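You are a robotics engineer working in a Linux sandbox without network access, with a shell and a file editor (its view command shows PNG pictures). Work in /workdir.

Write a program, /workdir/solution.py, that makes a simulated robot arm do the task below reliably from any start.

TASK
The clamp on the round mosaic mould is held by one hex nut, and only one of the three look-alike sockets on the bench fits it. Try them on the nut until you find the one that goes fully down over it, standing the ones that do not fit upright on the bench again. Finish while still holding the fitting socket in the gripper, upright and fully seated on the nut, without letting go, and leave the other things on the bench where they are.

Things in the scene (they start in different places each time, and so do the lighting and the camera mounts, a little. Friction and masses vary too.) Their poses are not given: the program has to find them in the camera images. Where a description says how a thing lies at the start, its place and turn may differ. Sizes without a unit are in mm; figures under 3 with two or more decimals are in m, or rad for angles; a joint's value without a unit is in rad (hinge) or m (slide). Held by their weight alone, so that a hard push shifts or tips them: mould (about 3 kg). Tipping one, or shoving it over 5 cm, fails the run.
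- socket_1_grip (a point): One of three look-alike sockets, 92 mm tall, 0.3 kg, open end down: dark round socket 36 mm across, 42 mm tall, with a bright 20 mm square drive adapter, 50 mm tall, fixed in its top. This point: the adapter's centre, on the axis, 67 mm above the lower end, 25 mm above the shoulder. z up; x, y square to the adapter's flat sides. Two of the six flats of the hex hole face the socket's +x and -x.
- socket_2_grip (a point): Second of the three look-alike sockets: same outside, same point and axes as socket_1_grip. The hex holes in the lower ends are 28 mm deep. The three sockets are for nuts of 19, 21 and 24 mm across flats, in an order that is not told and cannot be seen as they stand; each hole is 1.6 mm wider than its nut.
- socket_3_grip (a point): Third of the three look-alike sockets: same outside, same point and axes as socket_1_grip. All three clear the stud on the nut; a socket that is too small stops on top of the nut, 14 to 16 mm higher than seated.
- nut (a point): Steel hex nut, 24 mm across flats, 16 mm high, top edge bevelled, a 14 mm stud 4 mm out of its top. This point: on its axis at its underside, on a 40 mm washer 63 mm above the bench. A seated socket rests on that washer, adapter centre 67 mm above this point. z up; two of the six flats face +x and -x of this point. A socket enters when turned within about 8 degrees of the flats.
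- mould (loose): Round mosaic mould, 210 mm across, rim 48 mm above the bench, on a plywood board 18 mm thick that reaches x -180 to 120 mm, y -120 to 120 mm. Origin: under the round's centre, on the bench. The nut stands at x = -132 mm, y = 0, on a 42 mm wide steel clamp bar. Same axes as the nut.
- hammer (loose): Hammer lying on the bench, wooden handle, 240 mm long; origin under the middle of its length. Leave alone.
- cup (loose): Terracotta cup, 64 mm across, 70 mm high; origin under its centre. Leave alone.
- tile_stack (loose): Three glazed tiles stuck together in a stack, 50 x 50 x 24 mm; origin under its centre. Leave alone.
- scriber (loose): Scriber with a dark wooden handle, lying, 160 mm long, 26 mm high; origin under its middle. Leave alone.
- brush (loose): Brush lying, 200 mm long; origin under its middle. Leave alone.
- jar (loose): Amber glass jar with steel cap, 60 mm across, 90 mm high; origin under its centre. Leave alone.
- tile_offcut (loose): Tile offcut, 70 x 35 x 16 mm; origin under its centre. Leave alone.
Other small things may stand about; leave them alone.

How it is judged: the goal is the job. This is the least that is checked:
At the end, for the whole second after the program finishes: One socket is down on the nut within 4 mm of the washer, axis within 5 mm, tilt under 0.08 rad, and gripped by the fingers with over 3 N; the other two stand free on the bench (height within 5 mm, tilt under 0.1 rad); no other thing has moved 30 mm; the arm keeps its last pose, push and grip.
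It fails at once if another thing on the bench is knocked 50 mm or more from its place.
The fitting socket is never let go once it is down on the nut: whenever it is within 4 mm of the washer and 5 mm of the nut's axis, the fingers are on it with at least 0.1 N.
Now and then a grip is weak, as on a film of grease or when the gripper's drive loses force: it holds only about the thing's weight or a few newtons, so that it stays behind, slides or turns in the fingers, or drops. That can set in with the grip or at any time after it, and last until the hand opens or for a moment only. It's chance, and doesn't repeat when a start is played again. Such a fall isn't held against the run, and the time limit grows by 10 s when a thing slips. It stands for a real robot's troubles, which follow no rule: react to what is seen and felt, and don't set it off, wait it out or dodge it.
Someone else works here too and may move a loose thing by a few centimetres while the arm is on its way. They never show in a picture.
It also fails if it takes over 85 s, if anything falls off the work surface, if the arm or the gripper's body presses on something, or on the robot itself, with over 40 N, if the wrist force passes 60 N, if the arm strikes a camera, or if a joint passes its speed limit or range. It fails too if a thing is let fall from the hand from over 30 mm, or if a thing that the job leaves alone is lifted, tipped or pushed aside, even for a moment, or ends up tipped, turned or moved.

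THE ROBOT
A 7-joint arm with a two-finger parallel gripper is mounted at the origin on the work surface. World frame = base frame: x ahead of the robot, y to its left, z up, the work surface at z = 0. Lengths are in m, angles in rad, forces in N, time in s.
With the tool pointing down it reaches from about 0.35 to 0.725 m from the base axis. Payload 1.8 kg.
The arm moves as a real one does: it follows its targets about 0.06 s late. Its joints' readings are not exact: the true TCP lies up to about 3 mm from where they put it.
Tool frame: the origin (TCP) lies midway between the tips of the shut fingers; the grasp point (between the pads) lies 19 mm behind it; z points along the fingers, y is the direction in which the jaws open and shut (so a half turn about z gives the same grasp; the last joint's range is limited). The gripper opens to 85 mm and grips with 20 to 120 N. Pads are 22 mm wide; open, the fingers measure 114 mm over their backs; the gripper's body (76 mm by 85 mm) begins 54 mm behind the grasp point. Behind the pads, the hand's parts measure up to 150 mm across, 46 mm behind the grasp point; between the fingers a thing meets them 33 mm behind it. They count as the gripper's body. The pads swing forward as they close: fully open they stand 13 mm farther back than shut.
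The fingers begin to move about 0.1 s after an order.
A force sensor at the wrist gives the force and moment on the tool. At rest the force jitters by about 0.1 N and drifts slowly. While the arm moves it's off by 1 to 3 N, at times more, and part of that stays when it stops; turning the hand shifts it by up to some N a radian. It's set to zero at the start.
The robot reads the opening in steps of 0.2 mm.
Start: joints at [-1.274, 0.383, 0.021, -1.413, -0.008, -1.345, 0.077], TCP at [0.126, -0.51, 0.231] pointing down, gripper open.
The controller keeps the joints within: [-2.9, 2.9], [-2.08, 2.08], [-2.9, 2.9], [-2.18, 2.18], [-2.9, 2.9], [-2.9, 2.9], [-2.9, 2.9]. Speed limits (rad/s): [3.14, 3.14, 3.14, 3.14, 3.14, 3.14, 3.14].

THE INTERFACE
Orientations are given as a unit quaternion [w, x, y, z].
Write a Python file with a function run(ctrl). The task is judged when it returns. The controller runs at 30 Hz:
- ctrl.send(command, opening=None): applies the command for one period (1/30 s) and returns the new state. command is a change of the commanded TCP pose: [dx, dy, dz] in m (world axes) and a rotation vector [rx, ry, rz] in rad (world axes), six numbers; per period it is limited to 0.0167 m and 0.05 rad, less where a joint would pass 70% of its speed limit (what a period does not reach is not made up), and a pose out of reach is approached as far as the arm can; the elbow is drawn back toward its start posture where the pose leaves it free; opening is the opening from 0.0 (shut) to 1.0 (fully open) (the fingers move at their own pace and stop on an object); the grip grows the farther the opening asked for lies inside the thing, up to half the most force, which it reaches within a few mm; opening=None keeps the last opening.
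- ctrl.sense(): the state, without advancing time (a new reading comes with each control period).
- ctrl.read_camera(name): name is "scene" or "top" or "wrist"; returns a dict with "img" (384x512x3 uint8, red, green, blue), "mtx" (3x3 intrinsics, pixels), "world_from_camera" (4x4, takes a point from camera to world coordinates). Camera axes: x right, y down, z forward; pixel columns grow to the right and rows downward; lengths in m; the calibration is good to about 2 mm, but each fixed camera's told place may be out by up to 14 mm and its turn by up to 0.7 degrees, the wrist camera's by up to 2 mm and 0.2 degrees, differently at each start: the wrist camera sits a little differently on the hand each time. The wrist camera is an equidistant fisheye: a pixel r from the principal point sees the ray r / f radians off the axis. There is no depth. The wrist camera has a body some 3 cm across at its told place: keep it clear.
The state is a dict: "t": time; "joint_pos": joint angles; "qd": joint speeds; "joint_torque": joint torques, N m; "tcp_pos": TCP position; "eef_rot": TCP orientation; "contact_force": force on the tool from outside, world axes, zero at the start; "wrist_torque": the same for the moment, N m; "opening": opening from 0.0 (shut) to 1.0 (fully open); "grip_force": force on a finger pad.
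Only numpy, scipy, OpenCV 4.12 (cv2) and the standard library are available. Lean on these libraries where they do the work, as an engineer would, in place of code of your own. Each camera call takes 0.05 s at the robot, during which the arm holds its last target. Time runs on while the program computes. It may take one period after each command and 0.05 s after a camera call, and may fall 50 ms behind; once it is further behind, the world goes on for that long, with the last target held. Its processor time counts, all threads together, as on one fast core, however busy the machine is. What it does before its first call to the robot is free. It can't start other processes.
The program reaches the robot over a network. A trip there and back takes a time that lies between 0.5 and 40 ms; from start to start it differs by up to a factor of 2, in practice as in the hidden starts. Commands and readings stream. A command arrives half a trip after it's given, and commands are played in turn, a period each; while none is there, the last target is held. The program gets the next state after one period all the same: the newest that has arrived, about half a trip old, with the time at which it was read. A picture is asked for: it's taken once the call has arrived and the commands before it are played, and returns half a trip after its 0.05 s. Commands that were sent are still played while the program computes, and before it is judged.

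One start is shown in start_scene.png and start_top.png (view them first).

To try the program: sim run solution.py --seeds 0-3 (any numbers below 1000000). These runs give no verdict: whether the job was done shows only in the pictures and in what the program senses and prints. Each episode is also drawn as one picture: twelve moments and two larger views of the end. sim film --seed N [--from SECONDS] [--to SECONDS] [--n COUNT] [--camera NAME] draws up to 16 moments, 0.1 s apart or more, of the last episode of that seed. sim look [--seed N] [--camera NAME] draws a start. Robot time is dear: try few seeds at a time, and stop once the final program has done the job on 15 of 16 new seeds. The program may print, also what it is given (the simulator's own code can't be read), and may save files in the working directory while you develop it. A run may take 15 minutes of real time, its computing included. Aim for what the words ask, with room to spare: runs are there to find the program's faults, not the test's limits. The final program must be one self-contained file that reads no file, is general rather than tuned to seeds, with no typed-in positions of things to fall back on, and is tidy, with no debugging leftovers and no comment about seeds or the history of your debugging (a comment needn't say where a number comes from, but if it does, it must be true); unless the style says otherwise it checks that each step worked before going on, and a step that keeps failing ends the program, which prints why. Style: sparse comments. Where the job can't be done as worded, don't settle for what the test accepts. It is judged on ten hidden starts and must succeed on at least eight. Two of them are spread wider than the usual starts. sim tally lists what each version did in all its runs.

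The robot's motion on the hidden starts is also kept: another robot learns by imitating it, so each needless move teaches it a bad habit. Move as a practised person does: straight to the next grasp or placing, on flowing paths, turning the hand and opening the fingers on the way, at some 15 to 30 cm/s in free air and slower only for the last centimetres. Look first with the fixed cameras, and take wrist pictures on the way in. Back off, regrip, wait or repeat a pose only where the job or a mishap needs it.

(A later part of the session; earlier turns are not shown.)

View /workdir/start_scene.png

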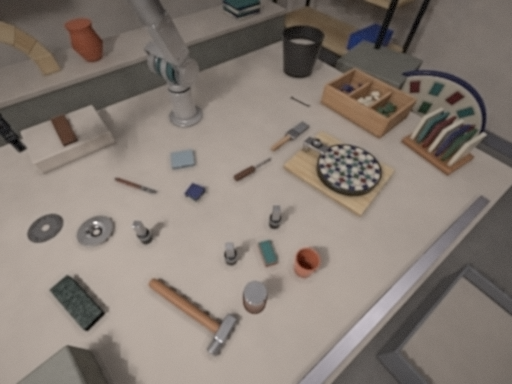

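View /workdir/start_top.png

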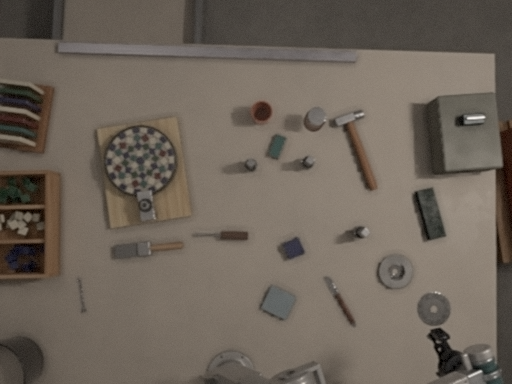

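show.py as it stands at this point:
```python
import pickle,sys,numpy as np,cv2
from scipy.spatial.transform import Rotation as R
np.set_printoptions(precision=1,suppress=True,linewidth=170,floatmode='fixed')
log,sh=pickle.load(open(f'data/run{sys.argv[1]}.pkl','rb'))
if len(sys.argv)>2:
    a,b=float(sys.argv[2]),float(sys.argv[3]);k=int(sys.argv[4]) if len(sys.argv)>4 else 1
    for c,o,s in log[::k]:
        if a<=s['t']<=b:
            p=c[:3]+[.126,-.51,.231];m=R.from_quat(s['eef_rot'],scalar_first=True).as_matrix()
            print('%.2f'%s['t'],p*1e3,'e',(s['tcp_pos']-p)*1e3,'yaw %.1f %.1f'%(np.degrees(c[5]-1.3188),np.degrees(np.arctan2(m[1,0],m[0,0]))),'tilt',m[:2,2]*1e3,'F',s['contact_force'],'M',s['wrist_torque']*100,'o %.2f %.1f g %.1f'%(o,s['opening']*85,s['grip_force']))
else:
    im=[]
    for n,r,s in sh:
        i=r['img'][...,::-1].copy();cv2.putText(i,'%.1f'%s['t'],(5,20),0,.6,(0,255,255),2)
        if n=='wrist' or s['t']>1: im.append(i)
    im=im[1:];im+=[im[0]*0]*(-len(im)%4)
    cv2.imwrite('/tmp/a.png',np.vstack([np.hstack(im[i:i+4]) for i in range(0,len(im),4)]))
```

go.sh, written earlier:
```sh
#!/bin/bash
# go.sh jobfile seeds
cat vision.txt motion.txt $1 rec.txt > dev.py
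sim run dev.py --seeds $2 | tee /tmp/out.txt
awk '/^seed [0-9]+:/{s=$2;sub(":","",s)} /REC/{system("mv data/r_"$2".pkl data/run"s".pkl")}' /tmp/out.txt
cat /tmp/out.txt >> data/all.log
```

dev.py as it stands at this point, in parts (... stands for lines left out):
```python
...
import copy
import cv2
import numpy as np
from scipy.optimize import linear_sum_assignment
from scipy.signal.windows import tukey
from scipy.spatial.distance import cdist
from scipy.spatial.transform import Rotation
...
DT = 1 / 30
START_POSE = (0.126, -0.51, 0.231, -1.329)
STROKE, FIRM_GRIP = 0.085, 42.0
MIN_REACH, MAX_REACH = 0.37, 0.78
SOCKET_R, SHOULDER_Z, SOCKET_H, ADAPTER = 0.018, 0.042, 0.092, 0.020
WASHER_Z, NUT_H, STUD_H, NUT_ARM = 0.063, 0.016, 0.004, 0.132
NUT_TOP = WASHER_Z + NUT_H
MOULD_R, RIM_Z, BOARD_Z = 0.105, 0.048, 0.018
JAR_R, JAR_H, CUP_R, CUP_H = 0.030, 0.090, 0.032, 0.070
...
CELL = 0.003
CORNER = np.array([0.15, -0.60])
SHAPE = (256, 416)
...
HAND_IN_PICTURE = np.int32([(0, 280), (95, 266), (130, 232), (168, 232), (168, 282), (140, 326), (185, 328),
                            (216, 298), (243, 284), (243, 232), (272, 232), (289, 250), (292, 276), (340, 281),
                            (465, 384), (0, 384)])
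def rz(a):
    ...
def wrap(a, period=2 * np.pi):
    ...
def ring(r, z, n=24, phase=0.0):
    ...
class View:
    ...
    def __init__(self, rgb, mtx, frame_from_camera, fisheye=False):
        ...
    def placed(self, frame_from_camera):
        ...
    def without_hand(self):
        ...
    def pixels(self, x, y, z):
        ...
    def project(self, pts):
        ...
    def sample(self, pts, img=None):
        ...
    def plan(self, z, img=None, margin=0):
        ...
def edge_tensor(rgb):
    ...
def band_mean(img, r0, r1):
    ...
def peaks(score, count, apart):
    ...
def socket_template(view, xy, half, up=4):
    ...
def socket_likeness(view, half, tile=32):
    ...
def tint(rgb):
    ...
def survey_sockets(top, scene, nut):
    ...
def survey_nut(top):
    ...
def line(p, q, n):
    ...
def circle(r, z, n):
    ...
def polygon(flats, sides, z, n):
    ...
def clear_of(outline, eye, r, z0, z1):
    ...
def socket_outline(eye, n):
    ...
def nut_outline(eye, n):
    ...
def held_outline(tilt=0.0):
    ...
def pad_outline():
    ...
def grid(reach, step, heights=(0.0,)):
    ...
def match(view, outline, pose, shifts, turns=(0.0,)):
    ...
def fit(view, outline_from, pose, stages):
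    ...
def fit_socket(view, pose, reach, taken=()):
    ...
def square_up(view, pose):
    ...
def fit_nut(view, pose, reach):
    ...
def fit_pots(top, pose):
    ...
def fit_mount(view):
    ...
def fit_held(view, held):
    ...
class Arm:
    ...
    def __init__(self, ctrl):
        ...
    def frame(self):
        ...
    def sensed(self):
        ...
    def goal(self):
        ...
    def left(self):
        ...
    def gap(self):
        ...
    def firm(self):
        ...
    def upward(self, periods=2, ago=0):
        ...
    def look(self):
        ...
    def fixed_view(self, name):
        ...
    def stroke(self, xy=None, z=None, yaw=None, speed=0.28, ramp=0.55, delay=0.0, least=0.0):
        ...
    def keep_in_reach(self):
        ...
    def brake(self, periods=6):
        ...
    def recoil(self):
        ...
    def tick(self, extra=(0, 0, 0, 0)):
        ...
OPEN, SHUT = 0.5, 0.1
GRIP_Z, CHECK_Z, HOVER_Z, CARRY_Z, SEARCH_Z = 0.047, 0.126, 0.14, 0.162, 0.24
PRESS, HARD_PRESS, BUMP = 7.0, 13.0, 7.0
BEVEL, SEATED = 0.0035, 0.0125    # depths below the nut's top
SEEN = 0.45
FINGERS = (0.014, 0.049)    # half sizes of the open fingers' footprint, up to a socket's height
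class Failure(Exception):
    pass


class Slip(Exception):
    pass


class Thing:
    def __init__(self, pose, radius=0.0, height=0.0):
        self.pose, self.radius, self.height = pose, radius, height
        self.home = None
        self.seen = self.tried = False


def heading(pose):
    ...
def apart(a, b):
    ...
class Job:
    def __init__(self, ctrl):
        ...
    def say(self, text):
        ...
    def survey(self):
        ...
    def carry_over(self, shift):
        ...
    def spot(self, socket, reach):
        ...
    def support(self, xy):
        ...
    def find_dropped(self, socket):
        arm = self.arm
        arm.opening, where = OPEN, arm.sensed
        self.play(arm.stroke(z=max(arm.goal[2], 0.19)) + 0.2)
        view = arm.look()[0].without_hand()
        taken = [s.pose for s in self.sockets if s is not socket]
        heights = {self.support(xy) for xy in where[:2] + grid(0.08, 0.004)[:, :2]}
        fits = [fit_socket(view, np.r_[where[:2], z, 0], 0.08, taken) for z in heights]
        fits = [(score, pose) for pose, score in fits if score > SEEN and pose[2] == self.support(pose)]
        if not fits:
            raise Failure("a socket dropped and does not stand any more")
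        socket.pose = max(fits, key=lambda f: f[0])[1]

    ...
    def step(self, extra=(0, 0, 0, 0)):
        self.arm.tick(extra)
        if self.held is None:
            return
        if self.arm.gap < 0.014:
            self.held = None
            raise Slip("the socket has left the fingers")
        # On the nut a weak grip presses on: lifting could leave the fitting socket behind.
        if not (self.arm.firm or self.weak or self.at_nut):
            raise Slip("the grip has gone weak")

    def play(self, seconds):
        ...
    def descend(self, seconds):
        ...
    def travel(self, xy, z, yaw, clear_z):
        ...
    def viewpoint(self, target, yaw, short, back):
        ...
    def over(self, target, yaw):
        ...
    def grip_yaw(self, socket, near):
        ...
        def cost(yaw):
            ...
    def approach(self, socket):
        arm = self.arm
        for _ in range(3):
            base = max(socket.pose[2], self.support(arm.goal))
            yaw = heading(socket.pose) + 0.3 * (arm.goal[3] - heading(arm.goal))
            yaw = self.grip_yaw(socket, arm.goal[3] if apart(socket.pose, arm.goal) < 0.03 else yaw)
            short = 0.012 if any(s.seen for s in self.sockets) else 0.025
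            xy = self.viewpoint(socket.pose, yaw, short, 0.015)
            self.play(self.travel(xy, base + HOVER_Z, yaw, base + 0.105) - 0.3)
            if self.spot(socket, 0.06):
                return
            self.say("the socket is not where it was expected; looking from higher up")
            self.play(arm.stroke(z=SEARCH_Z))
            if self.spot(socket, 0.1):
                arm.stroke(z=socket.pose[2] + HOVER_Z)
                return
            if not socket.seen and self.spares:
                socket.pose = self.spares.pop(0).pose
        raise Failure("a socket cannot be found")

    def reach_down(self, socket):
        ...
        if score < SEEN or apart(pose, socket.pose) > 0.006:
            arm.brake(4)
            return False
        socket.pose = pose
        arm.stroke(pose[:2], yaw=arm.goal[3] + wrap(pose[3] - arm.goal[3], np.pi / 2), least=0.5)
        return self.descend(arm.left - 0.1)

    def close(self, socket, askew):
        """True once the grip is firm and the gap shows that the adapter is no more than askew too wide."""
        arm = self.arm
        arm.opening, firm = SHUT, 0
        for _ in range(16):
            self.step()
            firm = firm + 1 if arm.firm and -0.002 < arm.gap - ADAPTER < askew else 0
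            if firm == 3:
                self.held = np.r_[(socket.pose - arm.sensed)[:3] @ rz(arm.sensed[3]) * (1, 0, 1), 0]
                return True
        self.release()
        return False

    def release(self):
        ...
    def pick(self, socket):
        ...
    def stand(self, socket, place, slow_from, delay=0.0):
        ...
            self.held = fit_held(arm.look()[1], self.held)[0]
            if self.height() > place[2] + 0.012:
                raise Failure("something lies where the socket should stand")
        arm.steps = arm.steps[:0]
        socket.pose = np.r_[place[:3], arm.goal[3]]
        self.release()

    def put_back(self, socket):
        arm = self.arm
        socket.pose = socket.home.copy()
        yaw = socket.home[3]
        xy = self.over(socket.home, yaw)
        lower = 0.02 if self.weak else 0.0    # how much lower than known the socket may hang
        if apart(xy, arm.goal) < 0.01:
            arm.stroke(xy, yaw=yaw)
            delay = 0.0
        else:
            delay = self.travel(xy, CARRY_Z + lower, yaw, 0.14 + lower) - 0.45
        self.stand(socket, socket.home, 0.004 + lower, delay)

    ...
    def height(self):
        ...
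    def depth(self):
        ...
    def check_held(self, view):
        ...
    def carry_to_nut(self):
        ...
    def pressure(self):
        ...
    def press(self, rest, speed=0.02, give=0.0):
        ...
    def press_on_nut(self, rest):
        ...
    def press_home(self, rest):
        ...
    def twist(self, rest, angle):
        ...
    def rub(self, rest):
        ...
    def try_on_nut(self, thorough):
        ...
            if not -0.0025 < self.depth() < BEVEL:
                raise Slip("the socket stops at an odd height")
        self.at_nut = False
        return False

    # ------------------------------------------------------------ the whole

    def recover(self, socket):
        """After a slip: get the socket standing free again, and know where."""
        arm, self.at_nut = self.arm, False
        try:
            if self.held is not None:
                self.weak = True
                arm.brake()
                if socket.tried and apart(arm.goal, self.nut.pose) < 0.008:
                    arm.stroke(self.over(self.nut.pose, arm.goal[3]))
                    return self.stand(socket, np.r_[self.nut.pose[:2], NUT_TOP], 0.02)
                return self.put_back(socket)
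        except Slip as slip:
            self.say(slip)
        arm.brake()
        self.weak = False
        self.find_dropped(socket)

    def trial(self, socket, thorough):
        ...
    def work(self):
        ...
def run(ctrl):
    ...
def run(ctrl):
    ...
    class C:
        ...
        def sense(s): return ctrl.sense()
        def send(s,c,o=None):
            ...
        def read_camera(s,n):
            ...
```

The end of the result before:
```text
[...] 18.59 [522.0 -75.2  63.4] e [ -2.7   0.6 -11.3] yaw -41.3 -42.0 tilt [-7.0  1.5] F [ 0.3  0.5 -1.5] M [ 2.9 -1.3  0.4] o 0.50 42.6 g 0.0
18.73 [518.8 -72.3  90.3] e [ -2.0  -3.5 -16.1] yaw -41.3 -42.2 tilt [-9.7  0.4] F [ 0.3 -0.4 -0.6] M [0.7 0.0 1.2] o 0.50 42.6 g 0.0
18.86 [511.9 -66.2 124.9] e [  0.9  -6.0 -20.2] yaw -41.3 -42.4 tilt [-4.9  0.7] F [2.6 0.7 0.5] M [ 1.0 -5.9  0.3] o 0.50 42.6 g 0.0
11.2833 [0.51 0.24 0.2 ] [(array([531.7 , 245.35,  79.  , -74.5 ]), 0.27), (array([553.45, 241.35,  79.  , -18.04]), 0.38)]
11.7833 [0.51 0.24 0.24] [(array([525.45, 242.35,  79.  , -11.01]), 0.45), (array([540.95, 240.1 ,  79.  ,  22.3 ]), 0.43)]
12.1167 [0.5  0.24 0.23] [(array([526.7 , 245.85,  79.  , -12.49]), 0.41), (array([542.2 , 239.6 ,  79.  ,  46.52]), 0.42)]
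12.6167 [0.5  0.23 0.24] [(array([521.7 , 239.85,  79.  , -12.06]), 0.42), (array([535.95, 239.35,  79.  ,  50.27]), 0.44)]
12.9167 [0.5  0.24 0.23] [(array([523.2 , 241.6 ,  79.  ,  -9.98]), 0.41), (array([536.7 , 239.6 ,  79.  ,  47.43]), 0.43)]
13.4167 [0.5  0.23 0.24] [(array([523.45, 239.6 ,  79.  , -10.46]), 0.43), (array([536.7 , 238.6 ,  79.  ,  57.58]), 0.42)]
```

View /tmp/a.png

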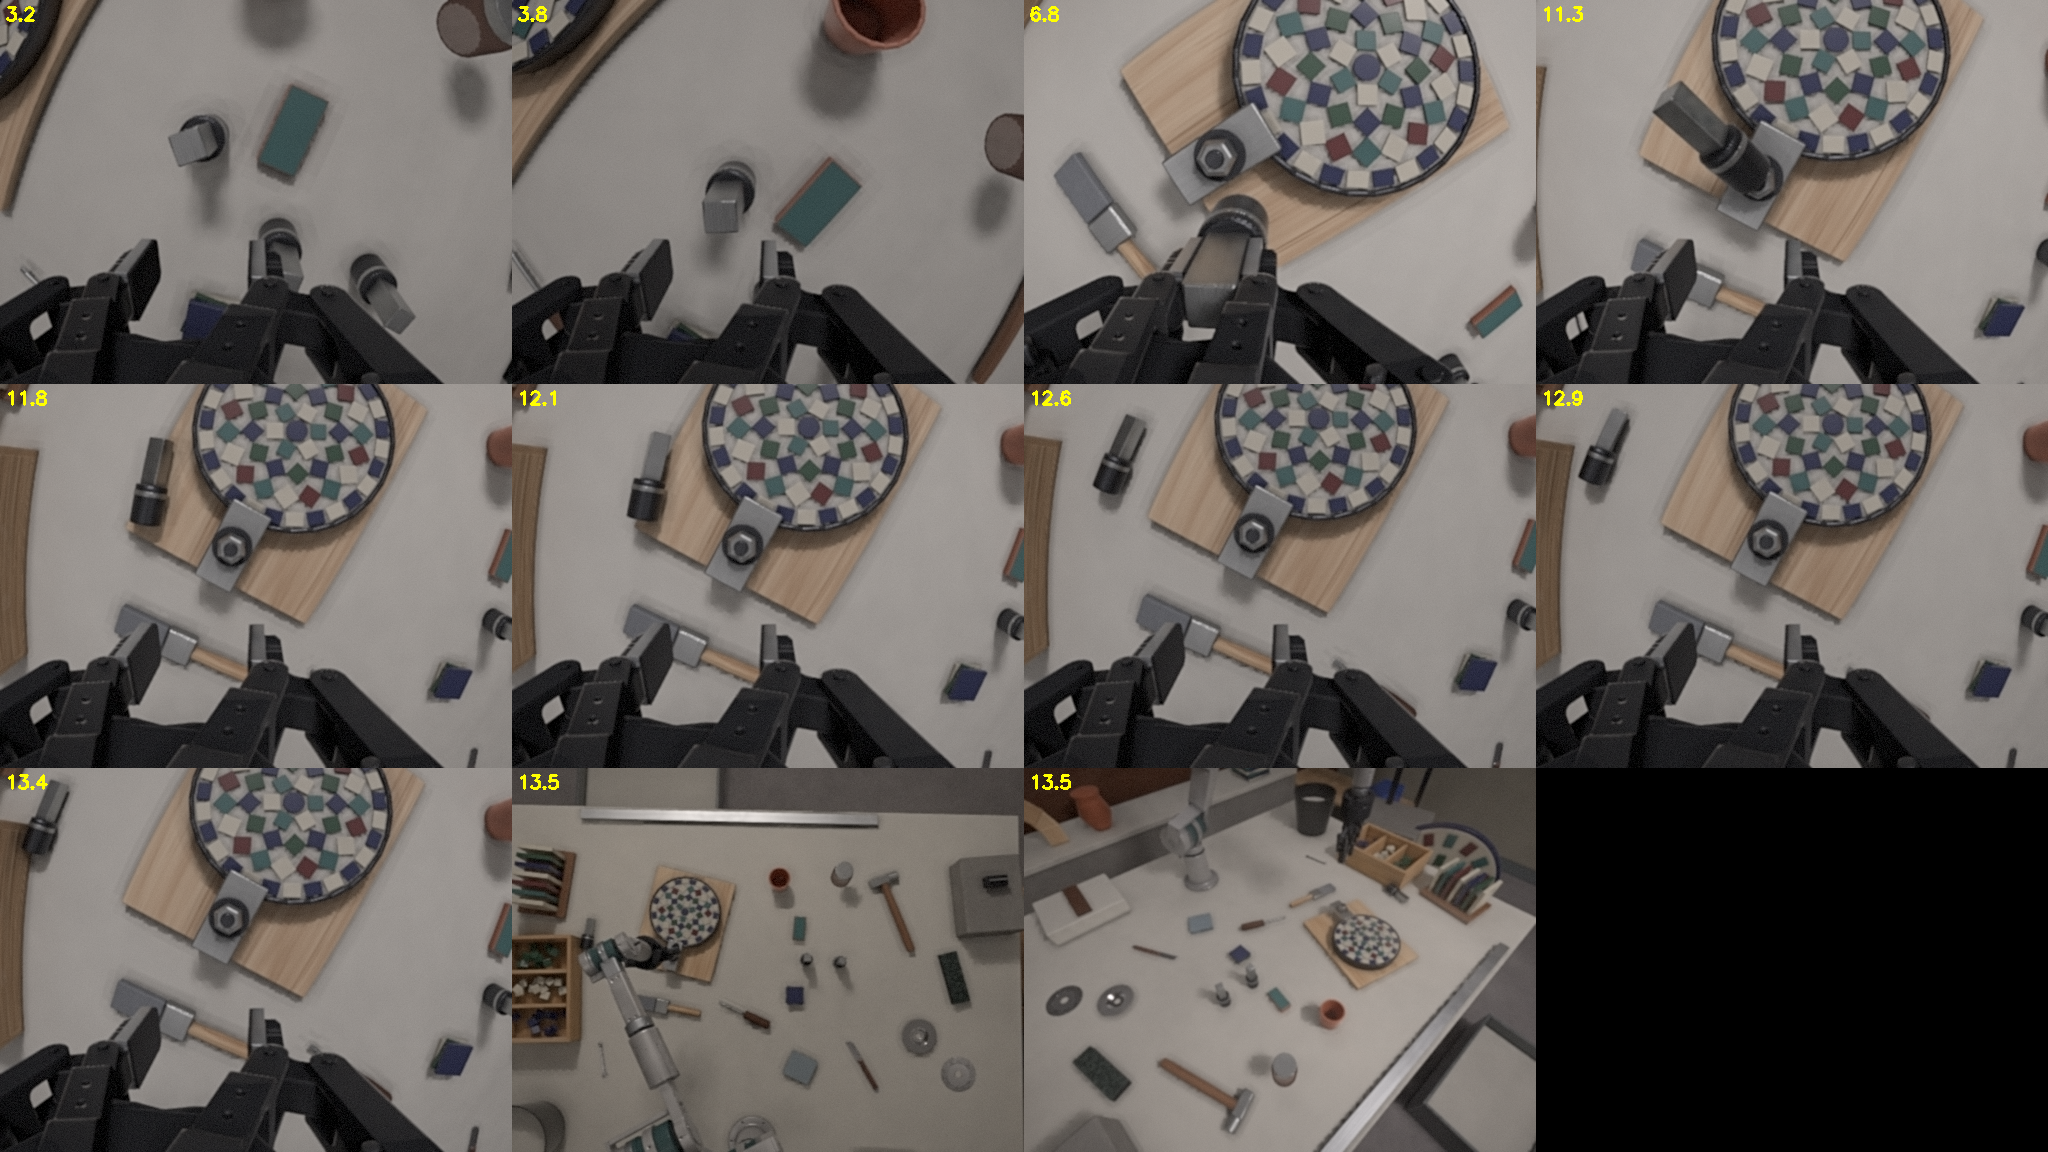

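```bash
cd /workdir; python - <<'E'
def edit(f,pairs):
    s=open(f).read()
    for a,b in pairs:
        assert a in s,a
        s=s.replace(a,b)
    open(f,'w').write(s)
s=open('job.txt').read()
a=s.index("    def recover(");b=s.index("    def work(")
s=s[:a]+'''    def sits_well(self):
        """True if the grip is firm and the socket has slid only a little; takes note of the slide."""
        if not self.arm.firm:
            return False
        view = self.arm.look()[1]
        slides = np.stack(np.meshgrid((-0.001, 0), 0, np.arange(-60, 12) * 0.0005), -1).reshape(-1, 3)
        held, score = match(view, held_outline(), self.held, slides)
        if score < 0.5 or abs(held[2] + GRIP_Z) > 0.008 or fit_held(view, held)[1]:
            return False
        self.held = held
        return True

    def regrip_on_nut(self):
        """A socket does not stand on the nut by itself, so the fingers open just enough to stay around it."""
        arm = self.arm
        arm.stroke(self.over(self.nut.pose, arm.goal[3]))
        self.lower_onto(NUT_TOP, 0.02)
        arm.stroke(z=NUT_TOP + GRIP_Z - 0.001)
        for gap in (0.024, 0.028, 0.034):
            self.release(gap + 0.002, gap)
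            if self.close(0.002):
                self.play(arm.left)
                self.held = np.array([0, 0, NUT_TOP - 0.001 - arm.sensed[2], 0])
                return
        raise Failure("the grip stays weak")

    def recover(self, socket, slip):
        """Leaves the socket either well held or standing free at a known place."""
        arm, self.at_nut, self.weak = self.arm, False, True
        arm.brake()
        try:
            if self.held is not None:
                if isinstance(slip, WeakGrip):
                    self.play(arm.left)
                    if self.sits_well():
                        self.weak = False
                        return self.say("the grip is firm again and the socket still sits well")
                if not arm.firm and socket.tried and apart(arm.goal, self.nut.pose) < 0.01:
                    return self.regrip_on_nut()
                return self.put_back(socket)
        except Slip as worse:
            self.say(worse)
            arm.brake()
        self.find_dropped(socket)

    def trial(self, socket, thorough):
        """True if the socket is now seated, False once it is back on the bench."""
        socket.tried = False
        for _ in range(5):
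            try:
                if self.held is None:
                    self.pick(socket)
                if not socket.tried:
                    self.carry_to_nut()
                    if self.try_on_nut(thorough):
                        return True
                    socket.tried = True
                    self.say("this socket does not go down over the nut")
                self.put_back(socket)
            except Slip as slip:
                self.say(slip)
                self.recover(socket, slip)
            if socket.tried and self.held is None and socket.pose[2] == 0:
                return False
        raise Failure("a socket keeps slipping")

'''+s[b:]
a=s.index("    def close(");b=s.index("    def put_back(")
s=s[:a]+'''    def close(self, spare):
        """True once the grip is firm with a gap no more than spare wider than the adapter."""
        arm = self.arm
        arm.opening, firm = SHUT, 0
        for _ in range(16):
            self.step()
            firm = firm + 1 if arm.firm and -0.002 < arm.gap - ADAPTER < spare else 0
            if firm == 3:
                return True
        return False

    def release(self, gap=OPEN * STROKE, enough=0.03):
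        self.held, self.weak, self.arm.opening = None, False, gap / STROKE
        for _ in range(20):
            self.step()
            if self.arm.gap > enough:
                return
        raise Failure("the fingers do not open")

    def grip(self):
        # Pads that bite on the adapter's corners read too wide, and would snap straight with a jerk later.
        for spare in (-0.0002, 0.0006):
            if self.close(spare):
                return True
            self.release()
        return False

    def pick(self, socket):
        arm = self.arm
        arm.opening = OPEN
        for _ in range(4):
            self.approach(socket)
            if self.reach_down(socket) and self.grip():
                self.held = np.r_[(socket.pose - arm.sensed)[:3] @ rz(arm.sensed[3]) * (1, 0, 1), 0]
                if socket.pose[2] == 0:
                    socket.home = np.r_[socket.pose[:3], arm.goal[3]]
                return
            self.say("the pick did not work; looking again")
        raise Failure("a socket cannot be gripped")

    def lower_onto(self, z, slow_from, delay=0.0):
        """Lowers the held socket until it is felt to rest at about height z."""
        arm = self.arm
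        arm.stroke(z=min(z + slow_from - self.held[2], arm.goal[2]), speed=0.12 if self.weak else 0.2,
                   ramp=0.6, delay=delay)
        if self.descend(arm.left - 0.15):
            rest = arm.upward(5)
            while self.press(rest) < 2.0 and self.height() > z - 0.007:
                pass
        arm.steps = arm.steps[:0]
        if self.weak:
            return
        if self.height() <= z - 0.007:
            raise Failure("the socket finds nothing to stand on")
        if self.height() > z + 0.006:
            self.held = fit_held(arm.look()[1], self.held)[0]
            if self.height() > z + 0.012:
                raise Failure("something lies where the socket should stand")

'''+s[b:]
open('job.txt','w').write(s)
edit('job.txt',[("class Thing:","class WeakGrip(Slip):\n    pass\n\n\nclass Thing:"),('raise Slip("the grip has gone weak")','raise WeakGrip("the grip has gone weak")'),
("        self.stand(socket, socket.home, 0.004 + lower, delay)\n","        self.lower_onto(0.0, 0.004 + lower, delay)\n        self.release()\n"),
("        socket.pose = socket.home.copy()\n        yaw = socket.home[3]","        socket.pose, yaw = socket.home.copy(), socket.home[3]"),
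("        arm.opening, where = OPEN, arm.sensed\n","        arm.opening, self.weak, where = OPEN, False, arm.sensed\n"),
("self.play(arm.stroke(z=SEARCH_Z))","self.play(arm.stroke(z=socket.pose[2] + SEARCH_Z))"),
])
E
echo '{"grip":1,"at":3.7,"weak":30,"open":0}' > inject.json; ./go.sh job.txt 7 | grep -v "run$"
echo '{"grip":1,"at":1.3,"weak":0.1,"open":0}' > inject.json; ./go.sh job.txt 4 | grep -v "run$"
echo '{"grip":1,"at":5.9,"weak":30,"open":0}' > inject.json; ./go.sh job.txt 6 | grep -v "run$"; python show.py 7 9.6 12 2
```

```text
seed 7: ran (37.59 s, 0.17 s of it while the program computed)
  peaks (forces smoothed over 0.04 s; joint_speed as a share of its limit): {'wrist_N': 15.7, 'joint_speed': 0.26}
  printed:
      9.9 s  this socket does not go down over the nut
      9.9 s  the grip has gone weak
     25.0 s  this socket does not go down over the nut
     36.1 s  seated 16.2 mm down over the nut, gripped with 62 N
    REC 9164262
seed 7 drawn, picture: /workdir/pics/film_38_7.png
seed 4: ran (11.31 s, 0.17 s of it while the program computed)
  peaks (forces smoothed over 0.04 s; joint_speed as a share of its limit): {'wrist_N': 5.91, 'joint_speed': 0.23}
  printed:
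      5.6 s  the grip has gone weak
      5.8 s  the grip is firm again and the socket still sits well
      9.9 s  seated 16.6 mm down over the nut, gripped with 62 N
    REC 5323620
seed 4 drawn, picture: /workdir/pics/film_39_4.png
seed 6: ran (27.12 s, 0.14 s of it while the program computed)
  peaks (forces smoothed over 0.04 s; joint_speed as a share of its limit): {'wrist_N': 12.05, 'joint_speed': 0.29}
  printed:
     10.9 s  this socket does not go down over the nut
     10.9 s  the grip has gone weak
     17.8 s  the grip has gone weak
     25.7 s  seated 16.2 mm down over the nut, gripped with 64 N
    REC 2840626
seed 6 drawn, picture: /workdir/pics/film_40_6.png
9.65 [525.4 242.7 122.1] e [-0.6 -0.1  2.4] yaw 17.1 17.9 tilt [ 4.3 -2.8] F [-4.7 -0.1 10.6] M [-15.0  64.7   7.3] o 0.10 19.3 g 23.0
9.72 [525.4 242.7 122.2] e [-0.6 -0.1  2.3] yaw 17.0 17.2 tilt [ 4.2 -2.9] F [-4.4 -0.2 10.3] M [-14.8  63.0   9.4] o 0.10 19.3 g 23.0
9.78 [525.4 242.7 122.2] e [-0.6 -0.1  2.2] yaw 17.0 17.1 tilt [ 4.1 -2.8] F [-4.4  0.2 10.0] M [-15.0  61.6   7.9] o 0.10 19.3 g 23.0
9.85 [525.4 242.7 122.3] e [-0.6 -0.1  2.2] yaw 17.0 17.0 tilt [ 4.1 -2.8] F [-4.2 -0.1 10.1] M [-11.1  59.8   5.3] o 0.10 19.3 g 23.0
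9.92 [525.4 242.7 122.3] e [-0.6 -0.1  2.2] yaw 17.0 17.0 tilt [ 4.1 -2.9] F [-4.2  0.1 10.1] M [-11.9  56.8   9.4] o 0.10 19.3 g 23.0
9.98 [525.4 242.6 123.1] e [-0.6 -0.1  1.4] yaw 17.0 17.0 tilt [ 4.1 -2.9] F [-3.9 -0.0  9.9] M [-9.2 53.9  8.1] o 0.10 19.3 g 23.0
10.05 [525.4 242.6 124.1] e [-0.7 -0.0  0.5] yaw 17.0 17.0 tilt [ 3.5 -3.1] F [-3.0  0.3  7.7] M [-4.3 34.8  6.0] o 0.10 19.3 g 23.0
10.12 [525.4 242.6 124.6] e [-0.8  0.0  0.1] yaw 17.0 17.0 tilt [ 3.0 -3.6] F [-2.7  0.4  6.6] M [-2.0 22.5  3.3] o 0.10 19.3 g 23.0
10.18 [525.4 242.6 124.7] e [-0.9  0.2  0.1] yaw 17.0 17.0 tilt [ 2.4 -3.6] F [-3.1  0.5  6.5] M [-2.4 23.8  2.8] o 0.10 19.3 g 23.0
10.25 [525.4 242.6 124.7] e [-0.9  0.2  0.1] yaw 17.0 17.0 tilt [ 2.2 -3.8] F [-2.9  0.7  6.7] M [-1.2 22.8  4.1] o 0.10 19.3 g 23.0
10.32 [525.4 242.6 124.7] e [-0.9  0.2  0.1] yaw 17.0 17.0 tilt [ 2.2 -3.9] F [-3.1  0.5  6.6] M [-2.7 24.5  1.4] o 0.10 19.3 g 23.0
10.38 [525.4 242.6 124.7] e [-0.9  0.2  0.1] yaw 17.0 17.0 tilt [ 2.1 -4.1] F [-3.1  0.3  6.9] M [-4.1 26.0  2.8] o 0.10 19.3 g 23.0
10.45 [525.4 242.7 124.0] e [-0.9  0.2  0.8] yaw 17.0 17.0 tilt [ 2.1 -4.2] F [-3.2  0.3  7.4] M [-5.5 28.3  3.2] o 0.10 19.3 g 23.0
10.52 [525.4 242.7 122.7] e [-0.9  0.2  2.1] yaw 17.0 17.0 tilt [ 2.1 -4.2] F [-3.1  0.4  7.4] M [-5.7 30.7  1.6] o 0.10 19.3 g 23.0
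10.58 [525.4 242.7 121.3] e [-0.8  0.2  3.4] yaw 17.0 17.0 tilt [ 2.4 -3.9] F [-4.7 -0.1  8.1] M [-23.1  60.5   1.7] o 0.10 19.3 g 23.0
10.65 [525.4 242.7 120.0] e [-0.6  0.3  4.7] yaw 17.0 16.9 tilt [ 2.8 -3.5] F [-6.2 -0.7 10.9] M [-35.7 101.4   1.2] o 0.10 19.3 g 23.0
10.72 [525.4 242.7 119.7] e [-0.3  0.5  4.9] yaw 17.0 16.9 tilt [ 4.0 -2.8] F [-6.8 -0.4 13.6] M [-33.5 106.7   0.1] o 0.31 19.3 g 63.8
10.78 [525.4 242.7 120.2] e [0.1 0.9 4.5] yaw 17.0 16.8 tilt [ 5.7 -2.3] F [-6.3 -0.2 15.4] M [-29.6 108.3   2.0] o 0.31 19.3 g 64.0
10.85 [525.4 242.7 121.5] e [1.6 2.3 1.1] yaw 17.0 16.6 tilt [8.9 2.2] F [-2.1  0.8 -0.6] M [-2.6  2.2  1.2] o 0.31 24.8 g 0.0
10.92 [525.4 242.7 123.1] e [ 0.8  3.0 -0.8] yaw 17.0 16.5 tilt [6.1 5.4] F [-2.2  1.9  0.0] M [13.2  6.6  1.4] o 0.10 25.9 g 0.3
10.98 [525.4 242.7 124.4] e [-0.2  2.1 -2.2] yaw 17.0 16.6 tilt [2.7 1.2] F [-1.0  1.7 -0.1] M [11.5  1.4  2.2] o 0.10 24.6 g 0.2
11.05 [525.4 242.7 125.0] e [-1.1  0.5 -2.5] yaw 17.0 16.9 tilt [-0.1 -4.9] F [-1.5 -0.1 -0.3] M [-2.0 -2.3  3.8] o 0.10 19.3 g 60.2
11.12 [525.4 242.7 125.0] e [-1.1  0.1 -2.7] yaw 17.0 16.6 tilt [-2.7 -0.4] F [-1.7  1.8  0.9] M [24.9 -0.1  2.4] o 0.10 19.3 g 60.4
11.18 [525.4 242.5 125.9] e [-1.1  0.2 -3.5] yaw 17.0 16.5 tilt [-3.8  0.4] F [-1.8  1.2  0.4] M [28.6 -3.5  2.8] o 0.10 19.3 g 60.3
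11.25 [525.6 241.7 129.7] e [-1.9  1.1 -6.8] yaw 17.1 16.6 tilt [-5.3 -1.8] F [-1.7  1.2 -3.1] M [ 13.4 -13.7   3.7] o 0.10 19.3 g 59.9
11.32 [526.0 239.7 136.8] e [ -4.4   2.9 -11.0] yaw 17.2 16.6 tilt [-11.8  -0.7] F [-2.2  0.6 -4.5] M [ 9.2 10.7  1.7] o 0.10 19.3 g 59.8
11.38 [526.8 236.2 145.8] e [ -5.5   4.2 -12.2] yaw 17.5 16.8 tilt [-13.7  -2.6] F [-3.0  1.3 -4.6] M [ 9.5 11.1  0.9] o 0.10 19.3 g 59.8
11.45 [527.9 230.9 154.1] e [ -3.6   5.1 -10.0] yaw 17.8 17.1 tilt [-6.9 -3.6] F [-2.2  0.8 -2.7] M [6.6 5.0 2.6] o 0.10 19.3 g 59.8
11.52 [529.6 223.4 159.7] e [-1.5  7.3 -5.8] yaw 18.3 17.4 tilt [ 1.2 -1.0] F [-2.6  0.9 -2.4] M [4.4 4.8 3.3] o 0.10 19.3 g 59.9
11.58 [531.7 213.8 161.8] e [-1.5 10.1 -1.6] yaw 19.0 17.9 tilt [3.3 1.5] F [-1.9  0.8 -2.0] M [6.7 6.3 3.1] o 0.10 19.3 g 59.9
11.65 [534.3 202.0 162.0] e [-2.4 12.6  1.1] yaw 19.8 18.5 tilt [0.8 2.4] F [-2.2  1.9 -3.4] M [ 8.2 10.3  1.8] o 0.10 19.3 g 59.9
11.72 [537.3 188.3 162.0] e [-1.9 14.7  2.8] yaw 20.8 19.4 tilt [2.7 2.2] F [-2.7  0.7 -2.0] M [7.2 8.5 3.0] o 0.10 19.3 g 59.8
11.78 [540.6 172.8 162.0] e [-1.2 16.3  2.8] yaw 21.8 20.3 tilt [5.5 2.4] F [-2.8  0.2 -4.4] M [4.6 6.2 4.6] o 0.10 19.3 g 59.8
11.85 [544.3 156.0 162.0] e [-1.2 17.8  2.8] yaw 23.0 21.4 tilt [6.0 2.8] F [-1.7  1.2 -4.0] M [6.7 7.1 1.6] o 0.10 19.3 g 59.8
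11.92 [548.2 138.3 162.0] e [-1.5 18.4  2.7] yaw 24.2 22.5 tilt [5.6 2.1] F [-1.8  1.0 -2.4] M [5.8 6.5 2.5] o 0.10 19.3 g 59.7
11.98 [552.1 120.2 162.0] e [-1.6 17.9  2.8] yaw 25.5 23.7 tilt [5.1 0.5] F [-1.5  1.1 -3.0] M [1.9 5.3 2.9] o 0.10 19.3 g 59.8
```

```bash
cd /workdir; python show.py 6 17.4 21 2; python show.py 6 7 11.2 4
```

```text
17.40 [ 526.2 -163.5   47.0] e [0.3 0.5 0.7] yaw -25.0 -25.5 tilt [ 0.8 -0.2] F [-2.1  0.2 -0.0] M [-0.7  8.2 -3.5] o 0.10 42.6 g 0.0
17.47 [ 526.2 -163.5   47.0] e [0.2 0.2 0.5] yaw -25.0 -25.5 tilt [ 0.7 -0.5] F [-1.8 -0.2 -0.1] M [-1.0  5.9 -3.9] o 0.10 35.5 g 0.0
17.53 [ 526.2 -163.5   47.0] e [0.0 0.2 0.3] yaw -25.0 -25.6 tilt [ 0.3 -0.1] F [-1.6  0.3  0.0] M [-1.0  5.2 -4.3] o 0.10 25.5 g 0.0
17.60 [ 526.2 -163.5   47.0] e [-0.1 -0.1  0.4] yaw -25.0 -25.8 tilt [ 0.3 -0.4] F [-2.0  0.3  1.9] M [-5.8  4.3 -3.1] o 0.10 19.3 g 61.8
17.67 [ 526.2 -163.5   47.0] e [-0.1 -0.1  0.4] yaw -25.0 -25.8 tilt [0.1 0.1] F [-2.0  0.2  2.8] M [12.1  4.4 -4.9] o 0.10 19.3 g 62.1
17.73 [ 526.2 -163.5   47.6] e [-0.1 -0.1 -0.2] yaw -25.0 -25.8 tilt [-0.2 -0.2] F [-1.9  0.1  3.1] M [10.6  4.5 -4.2] o 0.10 19.3 g 62.1
17.80 [ 526.2 -163.5   50.3] e [-0.1 -0.1 -2.9] yaw -25.0 -25.5 tilt [-0.3 -0.4] F [-1.8 -0.0  2.2] M [ 6.3  2.0 -3.3] o 0.10 19.3 g 61.4
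17.87 [ 526.2 -163.5   55.9] e [-1.4  0.6 -8.0] yaw -25.0 -25.5 tilt [-3.8  2.0] F [-0.8 -0.5 -2.5] M [-3.4 -3.6 -2.3] o 0.10 19.7 g 12.7
17.93 [ 526.2 -163.5   60.5] e [-3.8  1.4 -8.1] yaw -25.0 -25.6 tilt [-9.0  4.7] F [-2.2 -0.3 -1.4] M [ 7.9  1.9 -4.7] o 0.10 19.9 g 9.1
18.00 [ 526.2 -163.5   63.0] e [-3.2  0.9 -5.2] yaw -25.0 -25.5 tilt [-7.5  1.9] F [-2.6 -0.1 -0.4] M [ 3.4  5.5 -3.6] o 0.10 19.9 g 7.9
18.07 [ 526.2 -163.5   63.5] e [-2.4  0.6 -2.3] yaw -25.0 -25.4 tilt [-5.5  0.3] F [-2.3 -0.1  0.3] M [-0.9  7.4 -4.7] o 0.10 19.9 g 7.0
18.13 [ 526.2 -163.5   63.5] e [-2.1  0.6 -1.2] yaw -25.0 -25.5 tilt [-5.0  0.3] F [-2.1 -0.2 -0.6] M [-2.2  7.4 -3.4] o 0.10 19.9 g 6.8
18.20 [ 526.2 -163.5   63.5] e [-2.2  0.5 -1.0] yaw -25.0 -25.5 tilt [-5.1  1.1] F [-2.4 -0.1 -0.7] M [ 0.3  7.6 -2.7] o 0.10 19.9 g 6.7
18.27 [ 526.2 -163.5   63.5] e [-2.1  0.4 -0.7] yaw -25.0 -25.6 tilt [-4.9  1.7] F [-2.2 -0.3 -1.0] M [ 4.2  6.9 -2.9] o 0.10 19.7 g 8.4
18.33 [ 526.2 -163.5   62.8] e [-2.1  0.4  0.2] yaw -25.0 -25.6 tilt [-4.9  1.9] F [-2.3 -0.3 -0.8] M [ 4.2  5.7 -3.7] o 0.10 19.7 g 8.6
18.40 [ 526.2 -163.5   61.5] e [-1.5  0.2  1.5] yaw -25.0 -25.6 tilt [-3.3  0.8] F [-2.3 -0.0  0.6] M [ 5.1 14.4 -4.2] o 0.10 19.7 g 8.8
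18.47 [ 526.2 -163.5   60.2] e [-0.4 -0.3  2.9] yaw -25.0 -25.6 tilt [ 0.1 -0.9] F [-2.7  0.4  0.2] M [ 1.0 17.8 -4.0] o 0.10 19.7 g 8.9
18.53 [ 526.2 -163.5   58.8] e [ 0.7 -0.9  4.2] yaw -25.0 -25.6 tilt [ 3.6 -2.3] F [-2.8  0.3  0.4] M [-3.0 18.4 -4.2] o 0.10 19.7 g 8.9
18.60 [ 526.2 -163.5   57.5] e [ 1.7 -1.4  5.3] yaw -25.0 -25.6 tilt [ 6.7 -2.8] F [-2.2  0.1  0.7] M [-1.3 18.1 -4.1] o 0.10 19.7 g 9.1
18.67 [ 526.2 -163.5   56.2] e [ 2.0 -1.6  5.1] yaw -25.0 -25.7 tilt [ 7.6 -2.2] F [-2.4 -0.1  1.0] M [ 1.4 16.6 -2.6] o 0.10 19.7 g 9.5
18.73 [ 526.2 -163.5   54.8] e [ 1.6 -1.5  4.3] yaw -25.0 -25.7 tilt [ 6.6 -1.3] F [-1.6 -0.2  1.4] M [ 4.4  5.5 -2.1] o 0.10 19.7 g 10.0
18.80 [ 526.2 -163.5   54.4] e [ 1.4 -1.4  2.9] yaw -25.0 -25.7 tilt [ 5.4 -2.0] F [-2.0  0.1  1.5] M [-2.3  5.4 -2.9] o 0.50 19.7 g 10.7
18.87 [ 526.2 -163.5   54.4] e [ 1.1 -1.2  1.8] yaw -25.0 -25.7 tilt [ 4.7 -1.7] F [-2.3 -0.4  0.8] M [-1.7  4.4 -3.7] o 0.50 19.7 g 11.2
18.93 [ 526.2 -163.5   54.4] e [ 0.8 -0.4  1.1] yaw -25.0 -25.7 tilt [3.9 0.1] F [-2.3 -0.2 -0.0] M [ 2.6  6.1 -2.7] o 0.50 27.0 g 0.0
19.00 [ 526.2 -163.5   54.5] e [0.3 0.1 0.5] yaw -25.0 -25.6 tilt [1.8 0.2] F [-2.5 -0.2  0.1] M [ 0.2  8.7 -3.2] o 0.50 36.8 g 0.0
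19.07 [ 526.2 -163.5   56.3] e [ 0.1  0.4 -1.2] yaw -25.0 -25.6 tilt [1.0 0.4] F [-1.9 -0.0  0.2] M [-0.2  5.8 -1.5] o 0.50 42.4 g 0.0
19.13 [ 526.2 -163.5   61.2] e [-0.5  0.6 -6.2] yaw -25.0 -25.6 tilt [-1.2  0.4] F [-2.2 -0.3 -0.2] M [-0.4  5.2 -2.1] o 0.50 42.6 g 0.0
19.20 [ 526.1 -163.4   70.2] e [ -2.8   1.7 -12.0] yaw -25.0 -25.7 tilt [-7.6  4.0] F [-2.9  0.3 -1.6] M [ 1.9  5.3 -1.5] o 0.50 42.6 g 0.0
19.27 [ 525.0 -162.9   82.7] e [ -3.7   1.2 -15.0] yaw -25.0 -25.6 tilt [-13.2   3.9] F [-2.8  0.1 -1.8] M [ 0.8  6.3 -4.6] o 0.50 42.6 g 0.0
19.33 [ 522.2 -161.6   97.2] e [ -0.0  -0.5 -16.3] yaw -25.0 -25.6 tilt [-6.0  1.5] F [-1.0 -0.6 -1.4] M [-2.4 -5.4 -2.2] o 0.50 42.6 g 0.0
19.40 [ 518.5 -159.8  111.7] e [  1.0  -1.6 -15.9] yaw -25.0 -25.7 tilt [-5.1  1.2] F [-2.1 -0.4 -0.1] M [ 0.2  6.4 -3.0] o 0.50 42.6 g 0.0
19.52 [ 513.4 -157.3  133.2] e [-0.0 -1.4 -9.8] yaw -25.0 -25.4 tilt [-4.5 -4.1] F [-2.5 -0.7  3.4] M [-4.7  5.6 -4.2] o 0.50 42.6 g 0.0
19.66 [ 514.6 -158.0  139.3] e [-2.2  3.7 -6.1] yaw -24.7 -25.3 tilt [-4.8  4.3] F [-1.7  1.1 -1.1] M [ 3.7  5.4 -2.4] o 0.50 42.6 g 0.0
19.73 [ 516.2 -158.7  140.0] e [-3.5 -0.0 -1.8] yaw -24.6 -25.1 tilt [-6.1 -3.3] F [-2.3 -0.4  1.3] M [-6.9  9.9 -3.8] o 0.50 42.6 g 0.0
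19.79 [ 517.9 -159.5  139.3] e [-2.0 -0.6  0.6] yaw -24.5 -25.4 tilt [2.4 0.0] F [-1.4  0.1 -0.9] M [ 6.0  5.6 -4.3] o 0.50 42.6 g 0.0
19.86 [ 519.5 -160.3  137.5] e [-1.3 -0.4  3.5] yaw -24.5 -25.2 tilt [ 4.6 -2.8] F [-1.4 -0.2  0.4] M [-0.7  6.5 -3.0] o 0.50 42.6 g 0.0
19.93 [ 521.1 -161.1  133.9] e [-1.6  1.1  4.9] yaw -24.4 -25.0 tilt [ 2.9 -0.4] F [-2.4  0.4  0.1] M [ 1.5  7.1 -3.0] o 0.50 42.6 g 0.0
19.99 [ 522.8 -161.9  128.4] e [-2.1  2.2  6.3] yaw -24.2 -24.8 tilt [-0.2  0.3] F [-2.1  0.3  0.9] M [ 1.5  7.4 -5.5] o 0.50 42.6 g 0.0
20.06 [ 524.3 -162.6  121.1] e [-0.8  2.8  8.1] yaw -24.0 -24.6 tilt [1.1 0.5] F [-1.7  0.9  0.6] M [-0.7  4.3 -4.5] o 0.50 42.6 g 0.0
20.12 [ 525.3 -163.1  112.4] e [ 2.2  2.3 10.0] yaw -23.8 -24.3 tilt [ 7.0 -1.2] F [-1.8  0.3  1.2] M [ 1.1  4.5 -2.8] o 0.50 42.6 g 0.0
20.19 [ 525.5 -163.2  103.0] e [ 3.2  1.0 10.1] yaw -23.8 -24.2 tilt [ 8.1 -2.7] F [-2.0 -0.4  1.0] M [-2.6  9.2 -2.0] o 0.50 42.6 g 0.0
20.26 [ 525.5 -163.2   93.5] e [2.3 0.6 9.6] yaw -23.8 -24.3 tilt [ 5.2 -0.8] F [-2.6  0.2 -0.2] M [ 2.5  6.6 -3.7] o 0.50 42.6 g 0.0
20.32 [ 525.5 -163.2   84.0] e [ 1.5 -0.2  9.5] yaw -23.8 -24.3 tilt [ 3.2 -1.2] F [-2.8  0.5 -0.3] M [-0.0  8.1 -4.4] o 0.50 42.6 g 0.0
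20.39 [ 525.5 -163.2   74.6] e [ 1.2 -0.6  9.3] yaw -23.8 -24.3 tilt [ 2.6 -0.8] F [-2.8  0.5  0.2] M [-0.2  7.6 -4.5] o 0.50 42.6 g 0.0
20.46 [ 525.5 -163.2   65.9] e [ 1.1 -0.9  8.6] yaw -23.8 -24.4 tilt [ 2.5 -0.6] F [-1.5  0.6  0.1] M [ 0.4  8.0 -4.8] o 0.50 42.6 g 0.0
20.52 [ 525.5 -163.2   58.6] e [ 0.9 -1.1  7.3] yaw -23.8 -24.4 tilt [ 2.0 -0.7] F [-2.2 -0.3  0.4] M [ 0.3  6.6 -2.6] o 0.50 42.6 g 0.0
20.59 [ 525.5 -163.2   53.1] e [ 0.5 -1.0  5.4] yaw -23.8 -24.4 tilt [ 1.2 -0.2] F [-1.9  0.5  0.2] M [ 0.9  7.4 -3.0] o 0.50 42.6 g 0.0
20.66 [ 525.5 -163.2   49.5] e [ 0.1 -0.9  3.6] yaw -23.8 -24.4 tilt [ 0.6 -0.1] F [-2.1  0.3 -0.8] M [ 0.3  6.5 -3.5] o 0.50 42.6 g 0.0
20.73 [ 525.5 -163.2   47.7] e [-0.1 -0.8  2.0] yaw -23.8 -24.4 tilt [ 0.3 -0.0] F [-2.2  0.0 -0.0] M [ 0.7  7.0 -2.8] o 0.50 42.6 g 0.0
20.79 [ 525.5 -163.2   47.0] e [-0.2 -0.8  0.9] yaw -23.8 -24.4 tilt [ 0.3 -0.1] F [-2.2 -0.0 -0.3] M [ 0.9  7.9 -3.2] o 0.10 42.6 g 0.0
20.86 [ 525.5 -163.2   47.0] e [-0.2 -0.9  0.5] yaw -23.8 -24.4 tilt [ 0.5 -0.3] F [-2.0 -0.2  0.0] M [ 0.9  5.8 -3.3] o 0.10 42.6 g 0.0
20.93 [ 525.5 -163.2   47.0] e [-0.2 -0.9  0.5] yaw -23.8 -24.4 tilt [ 0.6 -0.6] F [-2.4 -0.1 -0.0] M [-0.8  6.2 -4.1] o 0.10 35.5 g 0.0
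20.99 [ 525.5 -163.2   47.0] e [-0.3 -0.7  0.5] yaw -23.8 -24.4 tilt [ 0.4 -0.3] F [-2.1  0.1  0.2] M [-0.5  8.4 -2.3] o 0.10 25.5 g 0.0
7.08 [557.5 194.8 146.4] e [-3.2  0.7  3.0] yaw 24.6 24.3 tilt [-1.5  1.8] F [-3.8 -1.6 -2.4] M [ -4.2  10.9 -11.0] o 0.10 19.3 g 62.4
7.22 [559.9 198.1 139.9] e [-0.2 -0.3  2.4] yaw 24.6 24.1 tilt [2.5 0.4] F [-2.6 -1.3 -3.2] M [ -1.3   4.0 -10.3] o 0.10 19.3 g 62.4
7.35 [560.1 198.4 135.8] e [0.6 0.0 1.9] yaw 24.6 23.9 tilt [1.6 0.3] F [-3.8 -1.3 -2.7] M [-2.4 12.6 -8.8] o 0.10 19.3 g 62.4
7.48 [560.1 198.4 132.4] e [ 1.7 -0.1  3.3] yaw 24.6 23.9 tilt [4.1 0.3] F [-3.0 -2.3 -2.6] M [-6.5  8.7 -9.6] o 0.10 19.3 g 62.4
7.62 [560.1 198.4 129.6] e [1.4 0.3 2.8] yaw 24.6 23.9 tilt [3.5 1.0] F [-3.3 -1.9 -2.8] M [ -4.8  10.5 -10.8] o 0.10 19.3 g 62.4
7.75 [560.1 198.4 127.6] e [0.1 0.8 1.5] yaw 24.6 24.0 tilt [0.5 0.5] F [-3.0 -1.8 -2.7] M [-5.8 11.0 -9.6] o 0.10 19.3 g 62.4
7.88 [560.1 198.4 125.6] e [-1.0  3.0  1.3] yaw 24.6 24.2 tilt [-1.8  3.8] F [-3.3 -1.4 -2.4] M [-0.3  8.5 -9.9] o 0.10 19.3 g 62.4
8.02 [560.1 198.4 123.5] e [-0.8  3.2  2.6] yaw 24.6 24.0 tilt [0.3 3.5] F [-4.6 -0.9  4.3] M [ 6.5 40.3 -9.9] o 0.10 19.3 g 63.0
8.15 [560.1 198.4 123.7] e [-0.4  2.9  2.3] yaw 24.6 23.6 tilt [2.3 3.5] F [-4.4 -0.2  7.1] M [ 18.8  29.4 -11.9] o 0.10 19.3 g 63.3
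8.28 [560.1 198.4 124.1] e [-0.5  2.9  1.8] yaw 24.6 23.7 tilt [3.4 3.3] F [-4.2 -0.2  7.8] M [ 20.9  22.5 -10.9] o 0.10 19.3 g 63.3
8.42 [560.1 198.4 124.7] e [-0.5  2.9  1.3] yaw 24.6 23.7 tilt [4.0 3.6] F [-3.9 -0.3  6.9] M [ 19.6  23.5 -10.0] o 0.10 19.3 g 63.4
8.55 [560.1 198.4 125.1] e [-0.5  2.9  0.9] yaw 23.9 23.5 tilt [4.0 3.9] F [-4.1 -0.4  6.0] M [ 18.0  20.8 -10.2] o 0.10 19.3 g 63.4
8.68 [560.1 198.4 125.4] e [0.0 2.5 0.6] yaw 19.8 21.2 tilt [5.5 3.3] F [-3.8 -0.4  5.7] M [11.3 18.0 -7.7] o 0.10 19.3 g 63.3
8.82 [560.1 198.5 125.5] e [0.6 1.6 0.4] yaw 14.6 16.7 tilt [6.6 1.2] F [-3.0 -0.7  3.9] M [ 9.9  0.2 -7.3] o 0.10 19.3 g 63.1
8.95 [560.1 198.5 125.5] e [0.7 0.6 0.1] yaw 9.3 11.4 tilt [ 6.4 -0.7] F [-3.2 -0.0  3.2] M [ 3.3  2.0 -9.1] o 0.10 19.3 g 63.0
9.08 [560.0 198.5 125.3] e [0.5 0.3 0.0] yaw 4.0 6.1 tilt [ 5.7 -1.0] F [-2.5 -0.3  3.8] M [ 1.6  7.0 -3.7] o 0.10 19.3 g 62.9
9.22 [560.0 198.6 125.3] e [0.5 0.5 0.2] yaw -1.2 0.9 tilt [ 5.8 -0.7] F [-2.6 -1.0  4.2] M [ 4.3 10.3 -3.8] o 0.10 19.3 g 63.0
9.35 [560.0 198.6 125.3] e [0.7 0.4 0.3] yaw -5.3 -4.0 tilt [ 6.5 -1.0] F [-2.0 -0.1  3.7] M [ 3.5  8.7 -5.5] o 0.10 19.3 g 63.0
9.48 [560.0 198.6 125.2] e [0.7 0.2 0.4] yaw -6.0 -6.1 tilt [ 5.8 -1.2] F [-1.6 -0.1  3.4] M [ 6.7 -6.7 -3.9] o 0.10 19.3 g 63.1
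9.62 [560.0 198.6 125.1] e [0.7 0.1 0.5] yaw -6.0 -6.4 tilt [ 4.4 -1.0] F [-1.2 -0.2  3.7] M [  8.5 -18.6  -4.1] o 0.10 19.3 g 63.1
9.75 [560.0 198.6 125.0] e [0.6 0.2 0.6] yaw -5.7 -6.4 tilt [ 3.5 -1.0] F [-1.2 -0.4  3.6] M [  9.1 -28.4  -4.5] o 0.10 19.3 g 63.1
9.88 [560.0 198.6 124.9] e [0.6 0.2 0.6] yaw -2.5 -5.5 tilt [ 2.6 -0.9] F [-1.4 -0.1  4.6] M [  5.3 -20.9  -6.7] o 0.10 19.3 g 63.3
10.02 [560.0 198.6 124.8] e [1.1 0.4 0.6] yaw 2.7 -0.8 tilt [ 0.9 -1.2] F [-2.7 -0.2  7.8] M [ 2.4 13.5 -8.7] o 0.10 19.3 g 23.0
10.15 [560.0 198.5 124.5] e [1.1 0.7 0.8] yaw 8.0 4.4 tilt [-0.2 -1.4] F [-2.6 -0.5  9.3] M [ 0.6 14.9 -9.9] o 0.10 19.3 g 23.0
10.28 [560.1 198.5 124.3] e [0.8 0.8 0.8] yaw 13.2 9.7 tilt [-1.3 -1.7] F [-3.3 -0.7  8.9] M [ -0.2  13.4 -11.3] o 0.10 19.3 g 23.0
10.42 [560.1 198.4 123.9] e [0.7 0.2 0.7] yaw 18.5 15.3 tilt [-2.1 -2.8] F [-4.0 -1.1  7.8] M [-0.0 12.6 -9.1] o 0.10 19.3 g 23.0
10.55 [560.1 198.4 123.5] e [0.7 0.1 0.7] yaw 23.2 20.7 tilt [-2.0 -2.9] F [-3.1 -1.0  8.3] M [-3.3 12.7 -9.1] o 0.10 19.3 g 23.0
10.68 [560.1 198.4 123.3] e [0.7 0.1 0.8] yaw 24.6 23.3 tilt [-2.0 -2.8] F [-3.6 -1.5  8.7] M [ -1.3  13.9 -10.0] o 0.10 19.3 g 23.0
10.82 [560.1 198.4 123.0] e [0.7 0.1 1.0] yaw 24.6 23.3 tilt [-1.9 -2.6] F [-3.6 -1.3  9.1] M [ -1.9  13.5 -10.9] o 0.10 19.3 g 23.0
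10.95 [560.1 198.4 123.1] e [0.7 0.0 1.0] yaw 24.6 23.3 tilt [-1.5 -1.9] F [-3.7 -1.2  8.8] M [  1.2  11.4 -12.0] o 0.10 19.3 g 23.0
11.08 [560.0 198.3 124.9] e [ 0.6  0.1 -0.8] yaw 24.6 23.3 tilt [-1.0 -1.4] F [-3.4 -1.2  9.0] M [  1.1  11.2 -10.5] o 0.10 19.3 g 23.0
```

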